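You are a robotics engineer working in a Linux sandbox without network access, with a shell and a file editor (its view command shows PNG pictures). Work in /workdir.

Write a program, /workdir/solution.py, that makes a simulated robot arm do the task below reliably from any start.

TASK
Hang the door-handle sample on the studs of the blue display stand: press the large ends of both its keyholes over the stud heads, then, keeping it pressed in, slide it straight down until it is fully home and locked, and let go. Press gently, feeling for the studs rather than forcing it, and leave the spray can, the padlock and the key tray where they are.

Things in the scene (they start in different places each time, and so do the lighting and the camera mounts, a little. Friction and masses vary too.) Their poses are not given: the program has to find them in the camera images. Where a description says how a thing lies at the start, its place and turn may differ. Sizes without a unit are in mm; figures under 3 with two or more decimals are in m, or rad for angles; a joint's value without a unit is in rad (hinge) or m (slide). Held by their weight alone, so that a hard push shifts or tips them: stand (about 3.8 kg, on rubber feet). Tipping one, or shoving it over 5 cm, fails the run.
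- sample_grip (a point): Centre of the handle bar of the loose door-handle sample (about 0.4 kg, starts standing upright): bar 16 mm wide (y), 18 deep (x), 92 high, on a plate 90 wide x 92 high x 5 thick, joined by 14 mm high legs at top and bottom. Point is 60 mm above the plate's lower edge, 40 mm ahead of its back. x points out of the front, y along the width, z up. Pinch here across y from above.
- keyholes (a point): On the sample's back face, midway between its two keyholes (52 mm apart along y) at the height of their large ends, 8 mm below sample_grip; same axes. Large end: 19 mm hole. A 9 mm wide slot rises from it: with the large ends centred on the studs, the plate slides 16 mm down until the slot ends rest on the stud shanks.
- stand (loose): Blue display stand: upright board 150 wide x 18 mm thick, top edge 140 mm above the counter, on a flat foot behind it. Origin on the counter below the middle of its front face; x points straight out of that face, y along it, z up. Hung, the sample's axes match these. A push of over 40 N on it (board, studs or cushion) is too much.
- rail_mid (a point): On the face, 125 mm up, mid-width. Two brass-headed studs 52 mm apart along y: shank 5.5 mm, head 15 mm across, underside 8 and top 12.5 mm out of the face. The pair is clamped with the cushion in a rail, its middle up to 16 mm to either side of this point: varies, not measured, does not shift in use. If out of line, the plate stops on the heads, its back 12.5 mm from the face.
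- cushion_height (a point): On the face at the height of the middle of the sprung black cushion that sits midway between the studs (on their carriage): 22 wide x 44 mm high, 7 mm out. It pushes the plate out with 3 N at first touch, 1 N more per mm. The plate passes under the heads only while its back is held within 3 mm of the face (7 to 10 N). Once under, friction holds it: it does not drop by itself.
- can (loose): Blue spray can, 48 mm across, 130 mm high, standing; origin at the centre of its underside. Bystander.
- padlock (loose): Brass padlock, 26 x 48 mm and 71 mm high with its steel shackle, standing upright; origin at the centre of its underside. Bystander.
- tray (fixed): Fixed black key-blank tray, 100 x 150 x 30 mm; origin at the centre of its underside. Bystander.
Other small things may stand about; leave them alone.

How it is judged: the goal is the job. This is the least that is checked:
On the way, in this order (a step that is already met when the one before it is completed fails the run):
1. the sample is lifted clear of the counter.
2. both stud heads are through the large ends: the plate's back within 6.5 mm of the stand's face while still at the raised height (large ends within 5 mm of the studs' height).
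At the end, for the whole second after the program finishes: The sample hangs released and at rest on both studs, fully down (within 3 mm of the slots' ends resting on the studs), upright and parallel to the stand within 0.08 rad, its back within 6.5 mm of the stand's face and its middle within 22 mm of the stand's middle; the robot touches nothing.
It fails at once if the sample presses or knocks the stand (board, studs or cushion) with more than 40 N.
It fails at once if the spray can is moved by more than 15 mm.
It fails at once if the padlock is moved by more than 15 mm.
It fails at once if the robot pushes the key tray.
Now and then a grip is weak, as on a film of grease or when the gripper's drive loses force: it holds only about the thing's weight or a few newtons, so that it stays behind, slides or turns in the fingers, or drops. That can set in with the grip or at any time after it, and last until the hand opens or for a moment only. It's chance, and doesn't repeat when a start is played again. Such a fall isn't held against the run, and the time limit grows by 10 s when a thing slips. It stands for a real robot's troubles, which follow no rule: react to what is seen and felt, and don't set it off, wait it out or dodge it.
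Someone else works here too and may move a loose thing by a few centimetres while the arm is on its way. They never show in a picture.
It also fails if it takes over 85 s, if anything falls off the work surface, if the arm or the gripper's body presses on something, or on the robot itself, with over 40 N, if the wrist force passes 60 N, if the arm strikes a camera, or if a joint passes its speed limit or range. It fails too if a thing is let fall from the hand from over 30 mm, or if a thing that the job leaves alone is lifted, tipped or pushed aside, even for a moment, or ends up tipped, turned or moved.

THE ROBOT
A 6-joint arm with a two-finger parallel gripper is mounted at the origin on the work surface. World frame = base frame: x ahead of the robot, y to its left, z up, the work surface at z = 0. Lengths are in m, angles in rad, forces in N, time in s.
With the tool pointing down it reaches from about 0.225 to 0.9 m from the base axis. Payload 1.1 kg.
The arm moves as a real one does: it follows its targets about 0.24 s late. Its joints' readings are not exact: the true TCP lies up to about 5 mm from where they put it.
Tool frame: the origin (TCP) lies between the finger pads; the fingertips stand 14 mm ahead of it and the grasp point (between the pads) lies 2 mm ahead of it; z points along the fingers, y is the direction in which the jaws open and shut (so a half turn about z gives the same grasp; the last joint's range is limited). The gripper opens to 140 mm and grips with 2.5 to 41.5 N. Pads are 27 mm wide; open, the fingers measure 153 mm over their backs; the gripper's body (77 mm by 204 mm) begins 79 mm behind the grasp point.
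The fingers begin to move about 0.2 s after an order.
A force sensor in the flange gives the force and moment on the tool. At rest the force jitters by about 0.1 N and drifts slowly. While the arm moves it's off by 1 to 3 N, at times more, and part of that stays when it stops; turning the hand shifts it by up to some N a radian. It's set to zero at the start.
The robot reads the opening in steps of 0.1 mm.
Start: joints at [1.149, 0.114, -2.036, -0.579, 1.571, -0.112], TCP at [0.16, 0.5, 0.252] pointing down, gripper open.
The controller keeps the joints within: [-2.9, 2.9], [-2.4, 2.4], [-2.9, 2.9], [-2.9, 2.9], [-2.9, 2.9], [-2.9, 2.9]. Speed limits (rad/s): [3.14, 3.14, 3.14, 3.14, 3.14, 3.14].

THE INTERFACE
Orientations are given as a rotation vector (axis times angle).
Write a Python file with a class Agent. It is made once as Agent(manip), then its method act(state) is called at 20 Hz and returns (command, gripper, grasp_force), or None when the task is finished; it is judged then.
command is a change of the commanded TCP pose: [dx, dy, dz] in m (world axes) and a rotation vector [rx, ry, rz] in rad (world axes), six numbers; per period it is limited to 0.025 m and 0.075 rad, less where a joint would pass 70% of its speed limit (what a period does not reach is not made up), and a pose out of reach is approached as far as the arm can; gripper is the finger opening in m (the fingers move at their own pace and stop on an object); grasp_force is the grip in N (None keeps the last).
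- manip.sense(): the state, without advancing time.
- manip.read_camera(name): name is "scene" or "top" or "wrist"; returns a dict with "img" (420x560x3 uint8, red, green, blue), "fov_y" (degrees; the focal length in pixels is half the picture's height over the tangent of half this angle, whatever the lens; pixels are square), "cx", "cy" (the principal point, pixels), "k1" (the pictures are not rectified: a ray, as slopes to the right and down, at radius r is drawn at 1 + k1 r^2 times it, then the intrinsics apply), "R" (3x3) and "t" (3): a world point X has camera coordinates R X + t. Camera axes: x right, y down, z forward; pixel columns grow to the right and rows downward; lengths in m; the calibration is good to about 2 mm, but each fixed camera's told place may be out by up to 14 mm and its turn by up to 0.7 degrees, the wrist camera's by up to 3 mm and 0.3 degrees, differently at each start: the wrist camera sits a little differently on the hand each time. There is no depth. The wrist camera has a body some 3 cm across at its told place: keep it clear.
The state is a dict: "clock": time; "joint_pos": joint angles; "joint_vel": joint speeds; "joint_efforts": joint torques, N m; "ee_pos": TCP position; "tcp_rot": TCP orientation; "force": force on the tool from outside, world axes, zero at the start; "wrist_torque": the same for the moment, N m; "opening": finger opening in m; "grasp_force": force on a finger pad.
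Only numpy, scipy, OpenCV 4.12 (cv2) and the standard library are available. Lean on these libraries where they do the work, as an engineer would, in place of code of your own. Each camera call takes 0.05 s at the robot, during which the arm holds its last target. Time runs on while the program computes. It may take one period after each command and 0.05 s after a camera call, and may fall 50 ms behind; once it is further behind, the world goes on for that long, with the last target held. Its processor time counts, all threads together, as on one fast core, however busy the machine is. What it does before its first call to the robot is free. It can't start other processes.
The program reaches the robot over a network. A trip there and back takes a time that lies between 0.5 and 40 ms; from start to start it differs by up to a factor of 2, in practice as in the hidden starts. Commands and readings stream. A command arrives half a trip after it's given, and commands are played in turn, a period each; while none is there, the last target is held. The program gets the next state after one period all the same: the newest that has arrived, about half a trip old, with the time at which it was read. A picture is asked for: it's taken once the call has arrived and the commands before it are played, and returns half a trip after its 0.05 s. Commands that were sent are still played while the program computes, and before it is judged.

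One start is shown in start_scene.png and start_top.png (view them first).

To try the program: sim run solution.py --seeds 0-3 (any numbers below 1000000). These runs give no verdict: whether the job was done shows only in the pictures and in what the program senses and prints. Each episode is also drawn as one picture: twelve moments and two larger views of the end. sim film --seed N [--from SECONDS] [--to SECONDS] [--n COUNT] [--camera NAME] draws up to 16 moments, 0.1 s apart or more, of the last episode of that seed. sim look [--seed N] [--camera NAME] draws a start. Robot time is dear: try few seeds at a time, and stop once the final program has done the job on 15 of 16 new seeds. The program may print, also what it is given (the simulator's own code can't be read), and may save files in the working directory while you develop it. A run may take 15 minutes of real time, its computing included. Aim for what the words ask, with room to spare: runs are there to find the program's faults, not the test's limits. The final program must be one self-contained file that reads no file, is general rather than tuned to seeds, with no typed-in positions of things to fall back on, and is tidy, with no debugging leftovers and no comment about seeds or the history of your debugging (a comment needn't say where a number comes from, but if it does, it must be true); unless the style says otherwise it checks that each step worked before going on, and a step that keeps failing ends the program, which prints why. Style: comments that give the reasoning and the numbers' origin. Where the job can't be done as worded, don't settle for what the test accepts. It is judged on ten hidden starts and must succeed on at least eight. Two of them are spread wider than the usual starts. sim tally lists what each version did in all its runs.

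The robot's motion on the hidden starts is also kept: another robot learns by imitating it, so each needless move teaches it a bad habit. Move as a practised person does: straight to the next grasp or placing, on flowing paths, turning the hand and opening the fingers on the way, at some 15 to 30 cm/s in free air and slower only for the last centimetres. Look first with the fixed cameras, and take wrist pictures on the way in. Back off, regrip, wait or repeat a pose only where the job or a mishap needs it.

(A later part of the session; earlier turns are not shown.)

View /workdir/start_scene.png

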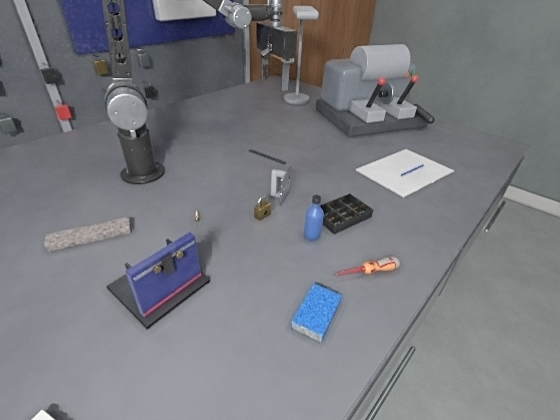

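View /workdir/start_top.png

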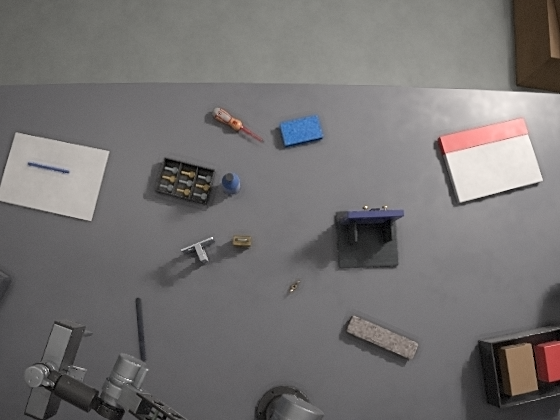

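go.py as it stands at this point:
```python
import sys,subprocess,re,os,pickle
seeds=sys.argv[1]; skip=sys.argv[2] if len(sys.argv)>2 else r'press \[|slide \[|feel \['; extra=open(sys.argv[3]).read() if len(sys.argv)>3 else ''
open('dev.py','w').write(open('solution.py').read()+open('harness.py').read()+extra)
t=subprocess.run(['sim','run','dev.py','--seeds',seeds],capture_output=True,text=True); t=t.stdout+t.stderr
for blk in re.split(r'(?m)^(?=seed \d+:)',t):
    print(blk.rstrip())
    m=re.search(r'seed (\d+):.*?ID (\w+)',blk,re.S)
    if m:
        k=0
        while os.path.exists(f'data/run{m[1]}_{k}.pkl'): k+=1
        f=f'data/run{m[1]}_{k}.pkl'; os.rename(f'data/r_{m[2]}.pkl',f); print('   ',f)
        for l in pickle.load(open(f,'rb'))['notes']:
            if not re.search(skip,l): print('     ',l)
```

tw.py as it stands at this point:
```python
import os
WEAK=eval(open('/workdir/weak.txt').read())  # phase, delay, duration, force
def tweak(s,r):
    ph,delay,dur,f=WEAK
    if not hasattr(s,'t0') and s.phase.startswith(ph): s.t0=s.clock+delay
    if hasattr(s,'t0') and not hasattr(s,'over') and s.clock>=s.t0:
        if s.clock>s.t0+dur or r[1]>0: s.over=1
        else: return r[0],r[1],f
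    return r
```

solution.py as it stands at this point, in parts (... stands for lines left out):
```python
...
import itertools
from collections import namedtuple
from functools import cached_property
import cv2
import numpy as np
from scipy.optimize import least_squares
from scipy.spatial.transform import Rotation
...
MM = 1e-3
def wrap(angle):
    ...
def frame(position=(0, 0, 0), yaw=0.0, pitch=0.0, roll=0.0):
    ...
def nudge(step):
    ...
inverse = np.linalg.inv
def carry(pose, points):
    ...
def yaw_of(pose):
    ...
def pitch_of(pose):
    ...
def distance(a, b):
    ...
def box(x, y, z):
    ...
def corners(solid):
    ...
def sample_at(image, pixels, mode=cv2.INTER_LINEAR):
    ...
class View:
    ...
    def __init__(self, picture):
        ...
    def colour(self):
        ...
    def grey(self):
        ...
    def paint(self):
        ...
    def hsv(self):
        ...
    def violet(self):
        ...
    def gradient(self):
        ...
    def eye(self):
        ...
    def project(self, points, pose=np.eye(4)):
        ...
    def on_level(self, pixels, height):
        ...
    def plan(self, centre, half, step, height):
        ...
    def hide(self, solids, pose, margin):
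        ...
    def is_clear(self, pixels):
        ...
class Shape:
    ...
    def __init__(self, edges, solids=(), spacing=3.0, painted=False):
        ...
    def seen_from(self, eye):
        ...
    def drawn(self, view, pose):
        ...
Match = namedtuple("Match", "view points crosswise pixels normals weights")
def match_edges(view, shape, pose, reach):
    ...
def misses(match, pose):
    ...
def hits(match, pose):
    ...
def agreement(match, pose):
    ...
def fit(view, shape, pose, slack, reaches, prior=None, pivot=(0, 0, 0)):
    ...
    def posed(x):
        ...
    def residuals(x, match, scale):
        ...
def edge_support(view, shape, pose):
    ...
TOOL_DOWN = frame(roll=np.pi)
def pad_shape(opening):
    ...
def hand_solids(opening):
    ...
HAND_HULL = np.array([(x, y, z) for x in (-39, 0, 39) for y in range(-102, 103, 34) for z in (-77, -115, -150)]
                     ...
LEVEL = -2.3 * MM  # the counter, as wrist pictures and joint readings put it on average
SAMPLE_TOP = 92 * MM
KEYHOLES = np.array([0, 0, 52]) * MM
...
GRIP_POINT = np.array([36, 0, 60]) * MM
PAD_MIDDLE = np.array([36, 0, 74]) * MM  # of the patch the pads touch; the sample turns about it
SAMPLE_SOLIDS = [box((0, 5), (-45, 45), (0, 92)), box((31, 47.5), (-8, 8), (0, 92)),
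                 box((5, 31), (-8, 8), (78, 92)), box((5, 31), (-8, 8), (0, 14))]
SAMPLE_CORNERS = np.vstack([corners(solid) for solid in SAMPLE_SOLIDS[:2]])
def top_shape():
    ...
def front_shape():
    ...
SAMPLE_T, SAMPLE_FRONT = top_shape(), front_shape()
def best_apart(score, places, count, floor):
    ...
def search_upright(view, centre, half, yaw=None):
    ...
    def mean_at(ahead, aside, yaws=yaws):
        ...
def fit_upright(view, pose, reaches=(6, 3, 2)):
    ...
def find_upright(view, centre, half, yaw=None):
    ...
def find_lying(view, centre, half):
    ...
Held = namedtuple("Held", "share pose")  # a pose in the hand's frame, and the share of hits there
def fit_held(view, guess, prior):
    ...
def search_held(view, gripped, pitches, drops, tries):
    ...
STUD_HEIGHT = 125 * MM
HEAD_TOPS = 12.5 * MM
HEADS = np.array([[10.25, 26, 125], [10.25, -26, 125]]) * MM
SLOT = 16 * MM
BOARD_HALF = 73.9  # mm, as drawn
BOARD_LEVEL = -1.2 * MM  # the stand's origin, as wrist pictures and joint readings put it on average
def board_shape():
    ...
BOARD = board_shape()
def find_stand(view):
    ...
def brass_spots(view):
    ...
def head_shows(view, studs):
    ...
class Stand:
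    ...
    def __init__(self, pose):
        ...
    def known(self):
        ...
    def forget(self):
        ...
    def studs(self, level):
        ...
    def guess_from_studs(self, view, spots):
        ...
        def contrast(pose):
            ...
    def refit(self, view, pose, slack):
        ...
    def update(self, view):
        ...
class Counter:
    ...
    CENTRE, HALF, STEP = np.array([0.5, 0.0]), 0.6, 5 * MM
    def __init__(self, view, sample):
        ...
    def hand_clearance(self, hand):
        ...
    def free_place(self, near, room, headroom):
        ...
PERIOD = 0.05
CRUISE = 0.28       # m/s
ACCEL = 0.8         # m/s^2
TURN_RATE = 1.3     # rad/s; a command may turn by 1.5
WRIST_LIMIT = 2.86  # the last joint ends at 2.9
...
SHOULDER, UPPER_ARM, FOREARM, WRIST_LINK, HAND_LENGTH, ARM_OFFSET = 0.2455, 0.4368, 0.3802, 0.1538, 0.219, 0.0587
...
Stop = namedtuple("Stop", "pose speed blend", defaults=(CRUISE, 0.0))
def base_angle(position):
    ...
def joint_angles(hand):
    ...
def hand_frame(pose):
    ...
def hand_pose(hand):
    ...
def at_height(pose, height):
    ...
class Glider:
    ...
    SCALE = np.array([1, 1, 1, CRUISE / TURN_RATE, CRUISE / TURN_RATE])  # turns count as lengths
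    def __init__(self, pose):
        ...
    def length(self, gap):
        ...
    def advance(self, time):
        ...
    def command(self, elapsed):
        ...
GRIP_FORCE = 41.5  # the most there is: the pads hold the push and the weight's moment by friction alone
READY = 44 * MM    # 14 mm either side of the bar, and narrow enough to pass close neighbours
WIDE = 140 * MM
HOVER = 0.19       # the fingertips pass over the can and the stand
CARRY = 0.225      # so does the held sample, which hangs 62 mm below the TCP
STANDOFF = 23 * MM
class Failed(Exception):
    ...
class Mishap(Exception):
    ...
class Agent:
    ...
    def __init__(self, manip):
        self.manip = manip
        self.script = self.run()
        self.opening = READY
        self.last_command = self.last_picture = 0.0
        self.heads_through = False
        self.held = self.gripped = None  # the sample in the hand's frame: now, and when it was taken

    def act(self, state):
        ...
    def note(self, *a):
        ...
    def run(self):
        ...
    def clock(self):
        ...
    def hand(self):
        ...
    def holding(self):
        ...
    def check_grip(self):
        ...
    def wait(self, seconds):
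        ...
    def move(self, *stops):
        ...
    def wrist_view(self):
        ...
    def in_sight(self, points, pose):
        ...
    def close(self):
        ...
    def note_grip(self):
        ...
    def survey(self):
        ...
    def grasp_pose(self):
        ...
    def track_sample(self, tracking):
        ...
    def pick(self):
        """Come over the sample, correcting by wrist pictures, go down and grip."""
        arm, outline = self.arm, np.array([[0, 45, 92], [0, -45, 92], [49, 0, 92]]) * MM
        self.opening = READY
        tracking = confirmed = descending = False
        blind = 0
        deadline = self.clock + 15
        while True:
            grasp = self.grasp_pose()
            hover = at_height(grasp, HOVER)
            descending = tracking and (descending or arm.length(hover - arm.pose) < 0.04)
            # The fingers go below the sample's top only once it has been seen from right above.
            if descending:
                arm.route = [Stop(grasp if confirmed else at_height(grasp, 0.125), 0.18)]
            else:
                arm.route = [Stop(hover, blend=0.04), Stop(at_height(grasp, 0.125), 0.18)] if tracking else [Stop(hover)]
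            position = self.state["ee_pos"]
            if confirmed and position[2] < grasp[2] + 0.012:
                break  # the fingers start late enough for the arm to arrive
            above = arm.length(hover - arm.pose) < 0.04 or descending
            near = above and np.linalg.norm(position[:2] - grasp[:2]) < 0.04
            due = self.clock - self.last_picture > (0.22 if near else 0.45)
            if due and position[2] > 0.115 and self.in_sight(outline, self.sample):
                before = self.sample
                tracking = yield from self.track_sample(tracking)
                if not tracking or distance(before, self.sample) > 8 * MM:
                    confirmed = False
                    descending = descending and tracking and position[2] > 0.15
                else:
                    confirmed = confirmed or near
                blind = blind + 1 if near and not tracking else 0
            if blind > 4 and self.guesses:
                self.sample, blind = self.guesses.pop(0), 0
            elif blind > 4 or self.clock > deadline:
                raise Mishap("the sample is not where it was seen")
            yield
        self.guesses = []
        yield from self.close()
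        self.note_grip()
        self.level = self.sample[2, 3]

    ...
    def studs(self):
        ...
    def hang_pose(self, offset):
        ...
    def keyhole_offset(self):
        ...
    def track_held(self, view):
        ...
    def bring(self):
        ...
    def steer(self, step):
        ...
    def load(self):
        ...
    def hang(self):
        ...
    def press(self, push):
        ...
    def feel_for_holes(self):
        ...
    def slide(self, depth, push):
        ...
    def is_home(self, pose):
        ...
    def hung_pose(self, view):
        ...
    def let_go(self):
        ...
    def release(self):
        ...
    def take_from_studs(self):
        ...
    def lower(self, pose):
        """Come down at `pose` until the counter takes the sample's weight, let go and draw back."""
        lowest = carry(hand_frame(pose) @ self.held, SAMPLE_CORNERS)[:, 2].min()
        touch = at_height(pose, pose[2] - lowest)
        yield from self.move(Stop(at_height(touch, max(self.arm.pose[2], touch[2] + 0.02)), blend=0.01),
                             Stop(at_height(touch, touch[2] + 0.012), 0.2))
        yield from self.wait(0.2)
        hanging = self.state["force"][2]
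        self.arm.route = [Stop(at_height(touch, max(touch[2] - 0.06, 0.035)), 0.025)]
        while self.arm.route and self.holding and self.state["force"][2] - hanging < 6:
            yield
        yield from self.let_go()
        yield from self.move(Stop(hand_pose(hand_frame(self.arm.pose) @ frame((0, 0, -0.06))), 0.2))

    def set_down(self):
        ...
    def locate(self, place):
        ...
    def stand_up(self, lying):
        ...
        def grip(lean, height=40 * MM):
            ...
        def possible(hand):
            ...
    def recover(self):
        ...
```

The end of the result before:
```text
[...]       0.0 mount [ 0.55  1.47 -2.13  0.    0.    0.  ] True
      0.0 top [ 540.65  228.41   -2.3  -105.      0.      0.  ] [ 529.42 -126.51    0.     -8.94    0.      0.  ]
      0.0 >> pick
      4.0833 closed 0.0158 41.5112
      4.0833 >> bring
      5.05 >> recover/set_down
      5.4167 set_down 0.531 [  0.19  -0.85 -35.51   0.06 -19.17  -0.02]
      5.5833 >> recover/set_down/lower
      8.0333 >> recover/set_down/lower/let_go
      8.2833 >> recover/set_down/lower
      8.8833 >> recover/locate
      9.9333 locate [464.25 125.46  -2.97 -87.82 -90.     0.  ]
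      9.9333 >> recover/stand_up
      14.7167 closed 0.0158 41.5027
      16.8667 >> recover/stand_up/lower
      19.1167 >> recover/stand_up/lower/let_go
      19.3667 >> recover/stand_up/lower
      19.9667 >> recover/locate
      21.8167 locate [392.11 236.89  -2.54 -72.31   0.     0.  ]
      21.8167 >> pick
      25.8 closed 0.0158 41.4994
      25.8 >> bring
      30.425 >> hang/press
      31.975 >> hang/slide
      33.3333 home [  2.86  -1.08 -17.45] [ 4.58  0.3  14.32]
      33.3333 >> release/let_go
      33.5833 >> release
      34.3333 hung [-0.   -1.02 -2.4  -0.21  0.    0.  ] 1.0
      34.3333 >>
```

```bash
cd /workdir && cat > fl.py <<'E'
import pickle,numpy as np,sys
np.set_printoptions(precision=1,suppress=True,linewidth=200)
d=pickle.load(open(f'data/{sys.argv[1]}.pkl','rb')); L=d['log']
if len(sys.argv)>2:
    a,b=map(float,sys.argv[2:4]); sel=[l for l in L if a<l['clock']<b]
else: sel=[l for l in L if np.linalg.norm(l['force'])>14]
for l in sel: print(round(l['clock'],2),l['phase'],np.array(l['ee_pos'])*1e3,l['cmd'][:3]*1e3,np.degrees(l['cmd'][3:]),np.array(l['force']),round(l['opening']*1e3,1),round(l['grasp_force'],1))
E
python3 fl.py run11_1; python3 fl.py run13_0
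```

View /workdir/pics/film_48_11.png

```text
9.59 recover/set_down/lower/let_go [411.9 110.8  43.5] [410.3 110.3  38.7] [117.7   0. ] [-2.3 -0.3 19.6] 15.8 41.6
9.64 recover/set_down/lower/let_go [413.  110.9  43.4] [410.5 110.5  41.6] [117.7   0. ] [-3.9 -0.2 28.4] 15.8 41.7
9.69 recover/set_down/lower/let_go [414.1 111.1  43.4] [410.7 110.6  43.3] [117.7   0. ] [-5.2 -0.3 33.4] 15.8 41.9
9.74 recover/set_down/lower/let_go [414.8 111.2  43.4] [410.7 110.6  43.6] [117.7   0. ] [-4.7  0.2 33.4] 15.8 42.0
20.83 recover/stand_up/lower/let_go [297.3 241.   54.1] [295.5 240.3  48.7] [-59.7 -45. ] [-6.7  4.5 16.9] 15.8 41.5
20.88 recover/stand_up/lower/let_go [298.3 241.3  54.1] [295.9 240.5  51.7] [-59.7 -45. ] [-8.4  3.7 24.3] 15.8 41.6
20.93 recover/stand_up/lower/let_go [299.2 241.6  54.1] [296.2 240.6  53.7] [-59.7 -45. ] [-9.2  3.7 30.7] 15.8 41.7
20.98 recover/stand_up/lower/let_go [299.7 241.8  54.1] [296.2 240.7  54.1] [-59.7 -45. ] [-8.8  3.3 31.4] 15.8 41.7
34.8 release/let_go [ 451.  -172.6  117.7] [ 447.  -170.5  111.5] [-18.7  -0.1] [ 1.9  3.6 13.6] 15.8 41.5
34.85 release/let_go [ 451.1 -172.5  117.3] [ 448.5 -171.3  114. ] [-18.7  -0.1] [ 1.8  3.6 14.1] 15.8 41.5
34.9 release/let_go [ 451.1 -172.5  117.1] [ 449.9 -172.1  116.4] [-18.7  -0.1] [ 0.   4.5 17. ] 15.8 41.5
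34.95 release/let_go [ 451.2 -172.5  117.1] [ 450.7 -172.6  117.8] [-18.7  -0.1] [-0.5  4.3 17. ] 15.8 41.5
8.13 recover/set_down/lower/let_go [463.3 131.5 103.9] [461.  130.7 101.6] [-87.5   0. ] [ 2.2  1.8 15.5] 15.2 41.6
8.18 recover/set_down/lower/let_go [464.2 131.7 103.8] [461.3 130.9 103.7] [-87.5   0. ] [ 1.6  2.3 17.6] 15.2 41.7
8.23 recover/set_down/lower/let_go [464.8 131.8 103.7] [461.4 130.9 104.1] [-87.5   0. ] [ 2.   2.2 17.7] 15.2 41.7
19.22 recover/stand_up/lower/let_go [402.2 197.3  52.1] [400.4 195.7  50.1] [108.4 -45. ] [-1.8 -7.6 19. ] 15.8 41.6
19.27 recover/stand_up/lower/let_go [402.9 197.7  52. ] [400.5 195.9  51.8] [108.4 -45. ] [-3.  -8.  24.5] 15.8 41.6
19.32 recover/stand_up/lower/let_go [403.3 197.9  52. ] [400.5 195.9  52.1] [108.4 -45. ] [-3.1 -7.5 25.3] 15.8 41.6
31.82 hang/press [ 545.9 -154.9  135.6] [ 540.1 -154.6  133.8] [-9.6  0.3] [10.8  1.  -8.9] 15.8 41.5
31.88 hang/press [ 545.3 -154.8  135.7] [ 539.4 -154.5  133.8] [-9.6  0.3] [10.9  0.9 -8.9] 15.8 41.5
31.93 hang/press [ 544.7 -154.7  135.7] [ 538.6 -154.3  133.8] [-9.6  0.3] [11.4  1.2 -9.4] 15.8 41.5
31.98 hang/slide [ 544.1 -154.6  135.8] [ 538.6 -154.3  132.3] [-9.6  0.3] [12.5  1.  -9.7] 15.8 41.5
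32.08 hang/slide [ 542.8 -154.3  135.9] [ 538.7 -154.2  130.8] [-9.6  0.3] [ 13.5   0.2 -11.1] 15.8 41.5
32.13 hang/slide [ 542.6 -154.4  136.2] [ 538.7 -154.2  129.3] [-9.6  0.3] [ 15.6  -0.1 -11.9] 15.8 41.5
32.18 hang/slide [ 542.5 -154.3  136.3] [ 538.9 -154.1  127.8] [-9.6  0.3] [ 16.6   0.  -12.1] 15.8 41.5
32.23 hang/slide [ 542.5 -154.3  136.3] [ 539.  -154.1  126.3] [-9.6  0.3] [ 16.2   0.  -11.2] 15.8 41.5
32.28 hang/slide [ 542.6 -154.4  136.2] [ 539.  -154.   124.8] [-9.6  0.3] [15.   0.8 -8.8] 15.8 41.5
33.48 release/let_go [ 545.3 -155.3  117.5] [ 543.4 -154.4  115.3] [-9.6  0.3] [ 5.   2.4 14.1] 15.8 41.5
33.53 release/let_go [ 545.3 -155.3  117.5] [ 544.6 -155.   117.4] [-9.6  0.3] [ 5.   2.5 14.1] 15.8 41.5
```

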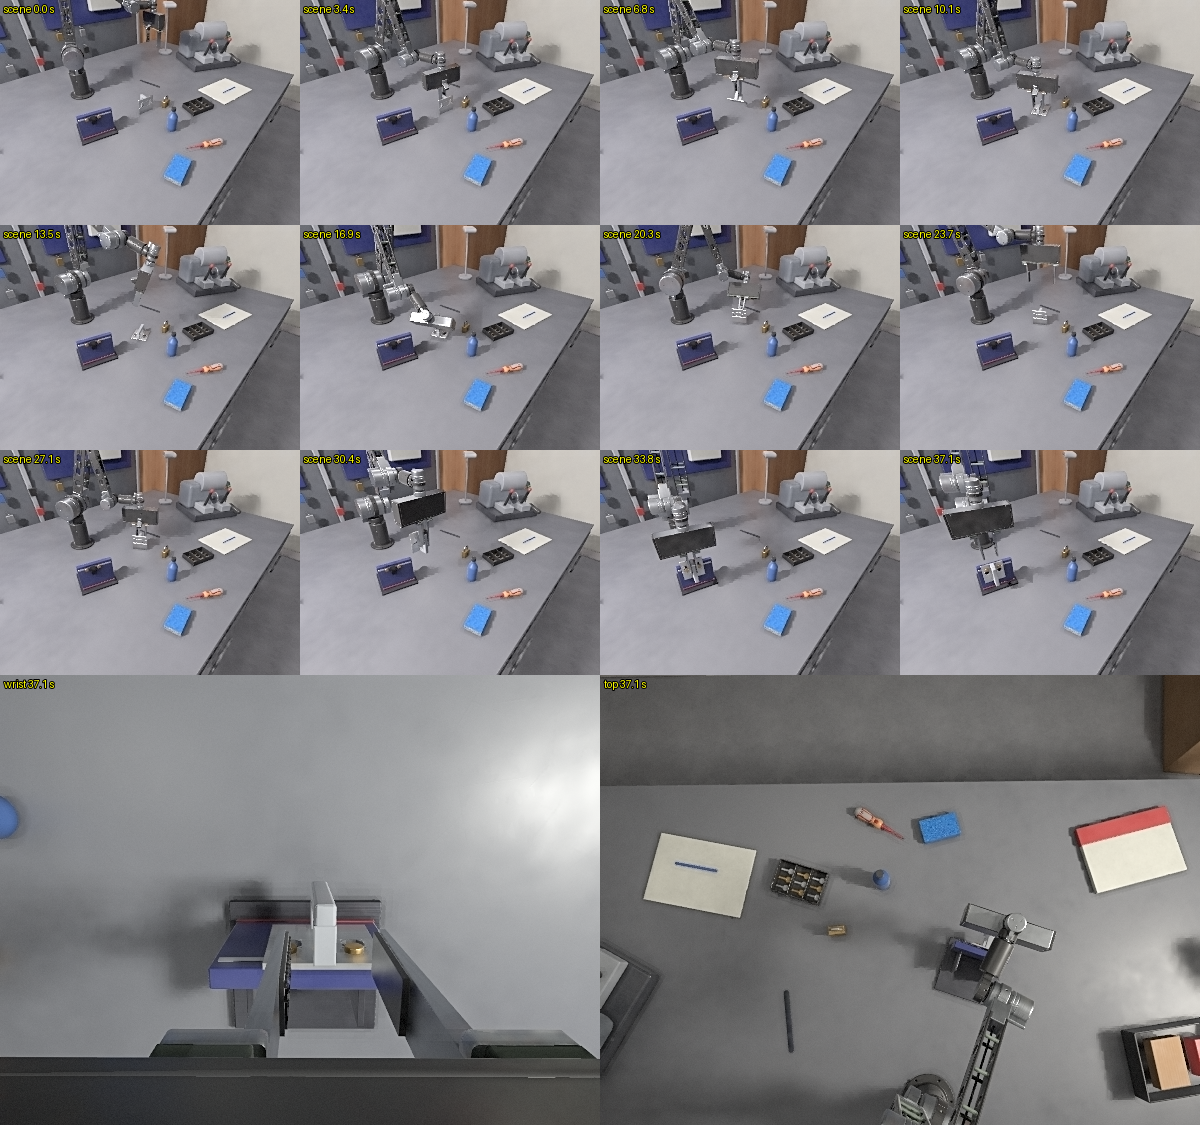

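```bash
cd /workdir && cat > nt.py <<'E'
import pickle,sys
d=pickle.load(open(f'data/{sys.argv[1]}.pkl','rb')); a,b=map(float,sys.argv[2:4])
for l in d['notes']:
    if a<float(l.split()[0])<b: print(l)
E
python3 nt.py run13_0 27 34; python3 nt.py run11_1 31.5 35
```

```text
27.2333 held 0.8955 [-0.45 -0.79  0.21  0.28 -0.33 -0.  ]
27.65 held 0.9552 [-0.51 -0.8  -0.05  0.25 -0.25 -0.  ]
27.7667 stand False [ 529.42 -126.51    0.     -8.94    0.      0.  ] 0.0 [-39.43 181.75 102.8 ]
27.9167 held 0.9701 [-0.49 -0.72  0.07  0.42 -0.32 -0.  ]
28.0333 stand False [ 529.42 -126.51    0.     -8.94    0.      0.  ] 0.0 [  4.97 139.12  93.92]
28.1833 held 0.9697 [-0.41 -0.75 -0.17  0.36 -0.19 -0.  ]
28.3 stand False [ 529.42 -126.51    0.     -8.94    0.      0.  ] 0.0 [ 26.39 123.98  89.15]
28.45 held 0.9733 [-0.43 -0.74 -0.26  0.33 -0.17 -0.  ]
28.5667 stand True [ 510.42 -135.07   -1.08   -9.56   -0.01   -0.  ] -13.7251 [ 46.36 167.22  90.41]
28.7167 held 0.9855 [-0.41 -0.78 -0.25  0.27 -0.14 -0.  ]
28.8333 stand True [ 510.07 -135.17   -0.94   -9.52   -0.02   -0.  ] -13.5215 [ 45.72 169.    90.51]
28.9833 held 0.9412 [-0.37 -0.71 -0.2   0.38 -0.17 -0.  ]
29.0917 stand True [ 510.26 -134.89   -0.82   -9.55   -0.04    0.  ] -13.5215 [ 42.5  131.03  89.65]
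29.2417 held 0.9863 [-0.47 -0.79 -0.25  0.24 -0.18 -0.  ]
29.35 stand True [ 510.14 -134.97   -0.91   -9.49   -0.02   -0.  ] -13.5215 [37.78 76.14 88.26]
29.7 held 0.9701 [-0.42 -0.88 -0.21  0.08 -0.16 -0.  ]
29.8083 stand True [ 509.6  -135.69   -1.16   -9.44   -0.     -0.  ] -13.5215 [29.21 -7.25 68.71]
30.1583 held 0.9697 [-0.39 -0.77 -0.1   0.17 -0.16 -0.  ]
30.2667 stand True [ 509.1  -135.13   -1.16   -9.43    0.     -0.  ] -13.5215 [23.33 -2.69  6.74]
30.3167 held 0.9385 [-0.43 -0.81 -0.02  0.15 -0.28 -0.  ]
30.425 stand True [ 509.33 -135.3    -1.22   -9.47    0.     -0.  ] -13.5215 [23.79 -0.6   3.1 ]
30.425 press [23.79 -0.6   3.1 ] [22.29 -0.6   3.1 ] [0. 0. 0.]
30.425 >> hang/press
30.475 press [23.8  -0.25  2.8 ] [20.79 -0.6   3.1 ] [-0.11 -0.05 -0.09]
30.525 press [23.67  0.04  2.53] [19.29 -0.61  2.79] [-0.19  0.08 -0.18]
30.575 press [23.4   0.26  2.27] [17.79 -0.64  2.52] [ 0.19 -0.29  0.04]
30.625 press [22.88  0.39  1.87] [16.29 -0.69  2.3 ] [0.21 0.06 0.25]
30.675 press [21.98  0.59  1.23] [14.79 -0.76  2.15] [-0.06 -0.01 -0.31]
30.725 press [20.73  0.84  0.64] [13.29 -0.86  2.07] [ 0.16 -0.1   0.08]
30.775 press [19.38  1.13  0.27] [13.29 -0.99  2.04] [ 0.1  -0.01 -0.13]
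30.825 press [18.04  1.39  0.1 ] [13.29 -1.16  2.03] [ 0.53  0.12 -0.41]
30.875 press [16.7   1.58  0.05] [12.7  -1.35  2.02] [-0.08  0.55 -0.43]
30.925 press [15.43  1.57  0.05] [11.95 -1.54  2.02] [-0.01  0.21 -0.23]
30.975 press [14.44  1.42  0.06] [11.2  -1.71  2.01] [-0.11  0.21 -0.11]
31.025 press [13.76  1.17  0.08] [10.45 -1.85  2.  ] [-0.06 -0.18  0.01]
31.075 press [13.21  0.86  0.09] [ 9.7  -1.85  2.  ] [ 0.46 -0.34  0.22]
31.125 press [12.62  0.54  0.09] [ 8.95 -1.85  2.  ] [-0.07  0.23  0.41]
31.175 press [11.94  0.24  0.06] [ 8.2  -1.85  2.  ] [0.   0.15 0.07]
31.225 press [11.21 -0.    0.02] [ 7.45 -1.85  2.  ] [ 0.32  0.04 -0.25]
31.275 press [10.45 -0.19 -0.  ] [ 6.7  -1.85  2.  ] [ 0.04  0.08 -0.09]
31.325 press [ 9.7  -0.32 -0.01] [ 5.95 -1.85  2.  ] [0.06 0.13 0.08]
31.375 press [ 8.96 -0.41 -0.01] [ 5.2  -1.85  2.  ] [ 0.06  0.31 -0.11]
31.425 press [ 8.21 -0.46  0.  ] [ 4.45 -1.85  2.  ] [ 0.09  0.16 -0.37]
31.475 press [ 7.46 -0.49  0.  ] [ 3.7  -1.85  2.  ] [0.21 0.16 0.04]
31.525 press [ 7.   -0.52  0.15] [ 2.95 -1.85  2.  ] [ 2.99  0.12 -1.88]
31.575 press [ 6.78 -0.59  0.45] [ 2.2  -1.85  2.  ] [ 3.44 -0.12 -1.96]
31.625 press [ 6.21 -0.59  0.54] [ 1.45 -1.85  2.  ] [ 4.34  0.07 -2.3 ]
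31.675 press [ 5.51 -0.6   0.55] [ 0.7  -1.85  2.  ] [ 5.38  0.06 -2.09]
31.725 press [ 4.81 -0.59  0.57] [-0.05 -1.85  2.  ] [ 5.61  0.25 -2.73]
31.775 press [ 4.12 -0.59  0.61] [-0.8  -1.85  2.  ] [ 6.66  0.08 -3.31]
31.825 press [ 3.49 -0.59  0.65] [-1.55 -1.85  2.  ] [ 7.15 -0.05 -3.95]
31.875 press [ 2.86 -0.59  0.69] [-2.3  -1.85  2.  ] [ 7.34 -0.12 -3.9 ]
31.925 press [ 2.25 -0.59  0.72] [-3.05 -1.85  2.  ] [ 7.77  0.17 -4.42]
31.975 slide [ 1.64 -0.58  0.76] [-3.06 -1.79 -0.74] [ 8.87  0.15 -4.68]
31.975 >> hang/slide
32.0833 slide [ 0.3  -0.58  0.84] [-3.05 -1.73 -2.24] [ 9.97 -0.39 -6.14]
32.1333 slide [ 0.12 -0.64  1.07] [-2.97 -1.67 -3.74] [12.1  -0.38 -6.95]
32.1833 slide [ 0.1  -0.63  1.2 ] [-2.87 -1.6  -5.24] [13.08 -0.08 -7.15]
32.2333 slide [ 0.12 -0.64  1.15] [-2.77 -1.54 -6.74] [12.63 -0.14 -6.22]
32.2833 slide [ 0.19 -0.66  1.01] [-2.72 -1.47 -8.24] [11.35  0.44 -3.76]
32.3333 slide [ 0.41 -0.69  0.68] [-2.72 -1.4  -9.74] [9.2  1.16 1.22]
32.3833 slide [ 1.16 -0.74  0.47] [ -2.77  -1.33 -11.24] [7.97 2.09 5.46]
32.4333 slide [ 1.8  -0.91 -0.04] [ -2.83  -1.24 -12.74] [7.66 1.05 5.  ]
32.4833 slide [ 2.03 -1.03 -1.1 ] [ -2.87  -1.14 -14.24] [7.94 0.65 5.05]
32.5333 slide [ 2.04 -1.09 -2.49] [ -2.91  -1.03 -15.74] [8.27 0.67 5.56]
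32.5833 slide [ 2.   -1.1  -3.99] [ -2.97  -0.92 -17.24] [7.63 0.37 5.79]
32.6333 slide [ 1.97 -1.1  -5.51] [ -3.01  -0.81 -18.74] [ 8.04 -0.15  5.31]
32.6833 slide [ 1.94 -1.09 -7.01] [ -3.07  -0.7  -19.34] [7.46 0.42 5.85]
32.7333 slide [ 1.93 -1.08 -8.5 ] [ -3.14  -0.59 -19.94] [7.18 0.44 5.95]
32.7833 slide [ 1.91 -1.08 -9.99] [ -3.2   -0.48 -20.54] [ 7.67 -0.33  5.22]
32.8333 slide [  1.86  -1.07 -11.42] [ -3.23  -0.38 -21.14] [8.34 0.28 5.15]
32.8833 slide [  1.78  -1.05 -12.68] [ -3.27  -0.27 -21.74] [8.16 0.52 6.04]
32.9333 slide [  1.73  -1.03 -13.71] [ -3.32  -0.17 -22.34] [ 7.95 -0.25  6.06]
32.9833 slide [  1.71  -1.02 -14.56] [ -3.37  -0.07 -22.94] [7.86 0.13 5.62]
33.0333 slide [  1.7   -1.01 -15.28] [ -3.41   0.04 -23.54] [8.06 0.24 5.96]
33.0833 slide [  1.68  -1.01 -15.95] [ -3.46   0.14 -24.14] [7.89 0.35 6.22]
33.1333 slide [  1.67  -1.   -16.59] [ -3.51   0.24 -24.74] [7.87 0.65 5.79]
33.1833 slide [  1.77  -1.   -17.06] [ -3.59   0.34 -25.34] [6.63 0.95 9.4 ]
33.2333 slide [  2.19  -1.02 -17.18] [ -3.7    0.44 -25.94] [ 6.03  0.67 11.11]
33.2833 slide [  2.56  -1.01 -17.3 ] [ -3.83   0.54 -26.47] [ 5.18  0.91 12.88]
33.3333 home [  2.86  -1.08 -17.45] [ 4.58  0.3  14.32]
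33.3333 >> release/let_go
33.5833 >> release
31.8083 held 0.9355 [-0.2   0.04  0.18 -0.25  0.43 -0.  ]
31.925 stand True [ 416.57 -147.97   -1.11  -18.78    0.01   -0.  ] -11.6784 [23.89 -4.1   6.65]
32.025 held 0.9355 [-0.3   0.1   0.31 -0.12  0.1  -0.  ]
32.1417 stand True [ 416.43 -147.6    -1.18  -18.84    0.     -0.  ] -11.6784 [24.4  -1.64  2.73]
32.1417 press [24.4  -1.64  2.73] [22.9  -1.64  2.73] [0. 0. 0.]
32.1417 >> hang/press
32.1917 press [24.16 -0.98  2.38] [21.4  -1.64  2.73] [-0.05  0.05 -0.21]
32.2417 press [23.93 -0.5   2.08] [19.9  -1.58  2.48] [-0.   -0.   -0.03]
32.2917 press [23.62 -0.12  1.84] [18.4  -1.56  2.26] [-0.2   0.2   0.02]
32.3417 press [23.16  0.15  1.54] [16.9  -1.58  2.08] [ 0.28 -0.27 -0.03]
32.3917 press [22.29  0.38  1.13] [15.4  -1.63  1.94] [ 0.47 -0.27  0.01]
32.4417 press [21.03  0.59  0.78] [13.9  -1.7   1.85] [ 0.43  0.12 -0.08]
32.4917 press [19.51  0.83  0.5 ] [13.9  -1.8   1.79] [ 0.3   0.49 -0.29]
32.5417 press [17.85  1.03  0.26] [13.85 -1.92  1.76] [-0.1   0.58 -0.38]
32.5917 press [16.33  1.25  0.14] [13.1  -2.07  1.74] [-0.22  0.15 -0.35]
32.6417 press [15.08  1.42  0.13] [12.35 -2.24  1.72] [0.45 0.28 0.17]
32.6917 press [14.14  1.52  0.14] [11.6  -2.43  1.71] [ 0.37  0.55 -0.13]
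32.7417 press [13.48  1.43  0.16] [10.85 -2.43  1.71] [0.3  0.66 0.06]
32.7917 press [12.9   1.21  0.16] [10.1  -2.43  1.71] [ 0.34  0.31 -0.08]
32.8417 press [12.27  0.95  0.14] [ 9.35 -2.43  1.71] [ 0.41  0.77 -0.24]
32.8917 press [11.58  0.7   0.11] [ 8.6  -2.43  1.71] [ 0.05  0.71 -0.  ]
32.9417 press [10.85  0.48  0.07] [ 7.85 -2.43  1.71] [0.37 1.   0.01]
32.9917 press [10.1   0.32  0.06] [ 7.1  -2.43  1.71] [0.43 0.63 0.01]
33.0417 press [9.36 0.2  0.06] [ 6.35 -2.43  1.71] [-0.14  0.77 -0.26]
33.0917 press [8.62 0.11 0.06] [ 5.6  -2.43  1.71] [ 0.28  0.29 -0.71]
33.1417 press [8.45 0.06 0.37] [ 4.85 -2.43  1.71] [ 3.21  0.95 -2.06]
33.1917 press [8.11 0.   0.6 ] [ 4.1  -2.43  1.71] [ 3.65  1.42 -2.09]
33.2417 press [ 7.46 -0.    0.64] [ 3.35 -2.43  1.71] [ 4.6   0.68 -2.97]
33.2917 press [6.75 0.   0.65] [ 2.6  -2.43  1.71] [ 5.16  1.04 -3.15]
33.3417 press [ 6.06 -0.    0.68] [ 1.85 -2.43  1.71] [ 5.74  1.22 -3.26]
33.3917 press [5.41 0.   0.74] [ 1.1  -2.43  1.71] [ 6.69  1.11 -3.48]
33.4417 press [4.79 0.01 0.8 ] [ 0.35 -2.43  1.71] [ 7.14  1.14 -4.26]
33.4917 press [4.17 0.01 0.84] [-0.4  -2.43  1.71] [ 7.93  1.44 -4.92]
33.5417 slide [3.56 0.02 0.89] [-0.43 -2.43 -0.61] [ 8.43  1.49 -5.48]
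33.5417 >> hang/slide
33.65 slide [ 2.36 -0.    1.09] [-0.43 -2.43 -2.11] [ 9.56  1.08 -5.2 ]
33.7 slide [1.94 0.11 1.21] [-0.41 -2.44 -3.61] [10.16  1.56 -6.13]
33.75 slide [1.85 0.12 1.31] [-0.36 -2.45 -5.11] [11.24  1.38 -6.22]
33.8 slide [1.89 0.1  1.28] [-0.31 -2.46 -6.61] [11.    1.47 -5.55]
33.85 slide [2.03 0.06 1.07] [-0.31 -2.47 -8.11] [ 9.59  1.75 -1.68]
33.9 slide [ 2.49 -0.01  0.72] [-0.34 -2.47 -9.61] [8.66 2.39 2.89]
33.95 slide [ 3.17 -0.19  0.26] [ -0.38  -2.45 -11.11] [7.91 1.2  4.64]
34.0 slide [ 3.52 -0.45 -0.65] [ -0.43  -2.4  -12.61] [7.95 0.82 4.51]
34.05 slide [ 3.59 -0.65 -1.93] [ -0.48  -2.34 -14.11] [7.76 0.1  4.53]
34.1 slide [ 3.57 -0.76 -3.37] [ -0.54  -2.26 -15.61] [ 7.45 -0.43  5.02]
34.15 slide [ 3.55 -0.83 -4.84] [ -0.6   -2.18 -17.11] [ 7.55 -0.17  4.62]
34.2 slide [ 3.54 -0.86 -6.33] [ -0.66  -2.09 -18.61] [7.67 0.31 4.38]
34.25 slide [ 3.53 -0.87 -7.82] [ -0.73  -2.   -19.21] [6.98 0.05 4.82]
34.3 slide [ 3.5  -0.87 -9.31] [ -0.8   -1.92 -19.81] [7.37 0.12 4.61]
34.35 slide [  3.5   -0.86 -10.79] [ -0.86  -1.83 -20.41] [ 7.39 -0.14  4.96]
34.4 slide [  3.44  -0.86 -12.22] [ -0.92  -1.74 -21.01] [ 7.59 -0.01  5.07]
34.45 slide [  3.36  -0.85 -13.49] [ -0.98  -1.66 -21.61] [7.3  0.04 4.63]
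34.5 slide [  3.31  -0.84 -14.53] [ -1.05  -1.57 -22.21] [7.42 0.42 5.35]
34.55 slide [  3.29  -0.83 -15.38] [ -1.09  -1.49 -22.81] [8.01 0.2  5.09]
34.6 slide [  3.27  -0.84 -16.11] [ -1.15  -1.41 -23.41] [ 7.51 -0.07  4.79]
34.65 slide [  3.39  -0.86 -16.65] [ -1.24  -1.32 -24.01] [6.65 0.34 8.61]
34.7 slide [  3.85  -0.9  -16.85] [ -1.36  -1.23 -24.61] [ 5.21  0.93 11.01]
34.75 home [  4.27  -0.84 -17.02] [ 4.02  2.08 13.88]
34.75 >> release/let_go
```

```bash
cd /workdir && python3 - <<'E'
s=open('solution.py').read()
def rep(a,b,n=1):
    global s
    assert s.count(a)==n,(a,s.count(a)); s=s.replace(a,b)
rep('''0.035)), 0.025)]''','''0.035)), 0.018)]''')
rep('''- hanging < 6:''','''- hanging < 5:''')
rep('''        self.opening = READY
        self.arm.route = [Stop(np.r_[self.state["ee_pos"], self.arm.pose[3:]], 0.06)]''','''        self.opening = READY
        self.arm.velocity[:] = 0
        self.arm.route = [Stop(np.r_[self.state["ee_pos"], self.arm.pose[3:]], 0.06)]''')
open('solution.py','w').write(s)
E
cat > tw.py <<'E'
import os
WEAKS=eval(open('/workdir/weak.txt').read())  # list of (phase, delay, duration, force), one per run
_n=int(open('/workdir/weak.n').read()); open('/workdir/weak.n','w').write(str(_n+1))
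WEAK=WEAKS[_n%len(WEAKS)]; print('WEAK',WEAK)
def tweak(s,r):
    ph,delay,dur,f=WEAK
    if not hasattr(s,'t0') and s.phase.startswith(ph): s.t0=s.clock+delay
    if hasattr(s,'t0') and not hasattr(s,'over') and s.clock>=s.t0:
        if s.clock>s.t0+dur or r[1]>0: s.over=1
        else: return r[0],r[1],f
    return r
E
S='press \[|slide \[|feel \[|held|stand [TF]|sample \[|mount|top'
echo 0 > weak.n; echo "[('hang/press',1.0,99,3.0)]" > weak.txt; python3 go.py 14 "$S" tw.py;  echo "[('hang/slide',0.3,99,3.0)]" > weak.txt; python3 go.py 15 "$S" tw.py; echo "[('bring',1.6,99,2.5)]" > weak.txt; python3 go.py 16 "$S" tw.py
```

```text

seed 14: ran (41.78 s)
  peaks (forces smoothed over 0.04 s; joint_speed as a share of its limit): {'wrist_N': 14.81, 'joint_speed': 0.35}
  printed:
    WEAK ('hang/press', 1.0, 99, 3.0)
    12.3 s: the fingers slide down the bar
    23.0 s: the sample has slipped in the fingers
    ID a56fed4e
seed 14 drawn, picture: /workdir/pics/film_49_14.png
1 run
    data/run14_0.pkl
      0.0 >> pick
      4.15 closed 0.0158 41.4966
      4.15 >> bring
      8.7 >> hang/press
      10.6 >> hang/slide
      12.2583 >> recover/let_go
      12.5083 >> recover/locate
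      13.7583 hung [ 0.01  0.75 -8.24 -1.29  0.    0.  ] 0.4615
      13.7583 hung [-0.01  1.75 13.4  -0.53  0.    0.  ] 0.2692
      13.7583 hung [-0.    1.72 13.52 -0.52  0.    0.  ] 0.3077
      13.7583 locate [ 657.82 -266.58   -1.98   15.58    0.      0.  ]
      13.7583 >> pick
      14.8417 sample None [ 692.42 -256.9   137.61]
      16.4667 sample None [ 691.39 -256.42  148.39]
      17.7833 sample None [ 691.49 -257.16  187.3 ]
      19.3167 sample None [ 689.72 -257.43  120.71]
      20.225 sample None [ 692.08 -257.52  160.37]
      22.0917 closed 0.0158 41.4453
      22.0917 >> bring
      22.9917 >> recover/set_down
      23.3583 set_down 0.4262 [-0.09 -0.58 -0.16  0.34  3.74  0.02]
      23.925 >> recover/set_down/lower
      29.525 >> recover/set_down/lower/let_go
      29.775 >> recover/set_down/lower
      30.375 >> recover/locate
      31.575 locate [535.45 -67.48  -2.44  30.2    0.     0.  ]
      31.575 >> pick
      33.5083 closed 0.0158 41.4993
      33.5083 >> bring
      36.4917 >> hang/press
      37.9917 >> hang/slide
      39.4083 home [  2.03  -1.09 -17.17] [ 6.72  2.14 11.85]
      39.4083 >> release/let_go
      39.6583 >> release
      40.4083 hung [ 0.01 -1.31 -1.4  -0.14  0.    0.  ] 1.0
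      40.4083 >> 

seed 15: ran (39.08 s, 1.91 s of it while the program computed)
  peaks (forces smoothed over 0.04 s; joint_speed as a share of its limit): {'wrist_N': 19.56, 'joint_speed': 0.4}
  printed:
    WEAK ('hang/slide', 0.3, 99, 3.0)
    5.0 s: the sample has left the fingers
    19.3 s: the fingers slide down the bar
    24.9 s: the sample is not where it was seen
    30.6 s: the fingers missed the bar
    Stopping: the sample is lost, or has come to rest in a way that the hand cannot right
    ID fa675c71
seed 15 drawn, picture: /workdir/pics/film_50_15.png
1 run
    data/run15_0.pkl
      0.0 >> pick
      2.525 sample None [613.09 153.97 195.64]
      4.4083 closed 0.0158 41.4866
      4.4083 >> bring
      4.9667 >> recover/locate
      5.8667 locate [654.38  80.    -2.45 101.34   0.     0.  ]
      5.8667 >> pick
      7.7583 closed 0.0158 41.4987
      7.7583 >> bring
      16.1 >> hang/press
      17.65 >> hang/slide
      19.2583 >> recover/let_go
      19.5083 >> recover/locate
      20.7583 hung [-0.    0.96  2.06  0.1   0.    0.  ] 0.1923
      20.7583 hung [-0.    0.96 11.25 -0.75  0.    0.  ] 0.1923
      20.7583 hung [ 0.    0.93 11.37 -0.74  0.    0.  ] 0.1923
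      20.7583 locate None
      22.1083 hung [ 0.04  0.17 -8.56  0.05  0.    0.  ] 0.1923
      22.1083 hung [ 0.03 -0.14  1.62 -1.18  0.    0.  ] 0.0385
      22.1083 hung [ 0.05 -0.33  4.35 -1.15  0.    0.  ] 0.0385
      22.1083 locate [ 287.98 -211.73   -2.33  -28.48    0.      0.  ]
      22.1083 >> pick
      22.725 sample None [ 415.79 -135.17  232.65]
      23.2833 sample None [ 329.15 -219.38  195.57]
      23.6917 sample None [ 320.46 -227.79  191.4 ]
      24.1 sample None [ 319.99 -228.17  191.12]
      24.5083 sample None [ 319.91 -228.22  191.08]
      24.9167 sample None [ 319.91 -228.23  191.09]
      24.9167 >> recover/locate
      25.8667 locate None
      27.2 locate [ 121.23 -298.81   -2.23  152.12  -90.      0.  ]
      27.2 >> recover/stand_up
      30.6417 closed 0.0004 8.8313
      30.6417 >> recover/locate
      32.6917 locate None
      33.9917 locate None
      35.5417 locate None
      37.4333 locate None
      37.4333 >> 

seed 16: ran (32.2 s, 1.55 s of it while the program computed)
  peaks (forces smoothed over 0.04 s; joint_speed as a share of its limit): {'wrist_N': 5.86, 'joint_speed': 0.41}; upsets: ['sample was moved 20 mm at 1.5 s']
  printed:
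    WEAK ('bring', 1.6, 99, 2.5)
    5.4 s: the sample has slipped in the fingers
    10.2 s: the fingers missed the bar
    15.5 s: the fingers missed the bar
    20.7 s: the fingers missed the bar
    25.5 s: the fingers missed the bar
    30.9 s: the fingers missed the bar
    Stopping: the sample cannot be stood up again
    ID 54dcb0ba
seed 16 drawn, picture: /workdir/pics/film_51_16.png
1 run
    data/run16_0.pkl
      0.0 >> pick
      3.575 closed 0.0158 41.5004
      3.575 >> bring
      5.3583 >> recover/set_down
      5.7167 set_down 0.1984 [ -0.09   0.32 -19.59  -1.01  10.2   -0.18]
      5.7167 >> recover/locate
      6.5333 locate [783.18  16.05  -2.25 106.37 -90.     0.  ]
      6.5333 >> recover/stand_up
      10.1583 closed 0.0004 0.0
      10.1583 >> recover/locate
      11.6583 locate [ 752.71  -35.02   -2.43 -166.13  -90.      0.  ]
      11.6583 >> recover/stand_up
      15.5083 closed 0.0004 0.0
      15.5083 >> recover/locate
      17.0083 locate [722.22 274.13  -2.12  89.99 -90.     0.  ]
      17.0083 >> recover/stand_up
      20.675 closed 0.0004 0.0
      20.675 >> recover/locate
      22.175 locate [728.91 249.12  -2.87 -93.71 -90.     0.  ]
      22.175 >> recover/stand_up
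      25.475 closed 0.0004 0.0
      25.475 >> recover/locate
      27.325 locate [700.87 200.76  -2.55 -93.52 -90.     0.  ]
      27.325 >> recover/stand_up
      30.8917 closed 0.0004 0.0
      30.8917 >>
```

View /workdir/pics/film_49_14.png

View /workdir/pics/film_50_15.png

View /workdir/pics/film_51_16.png

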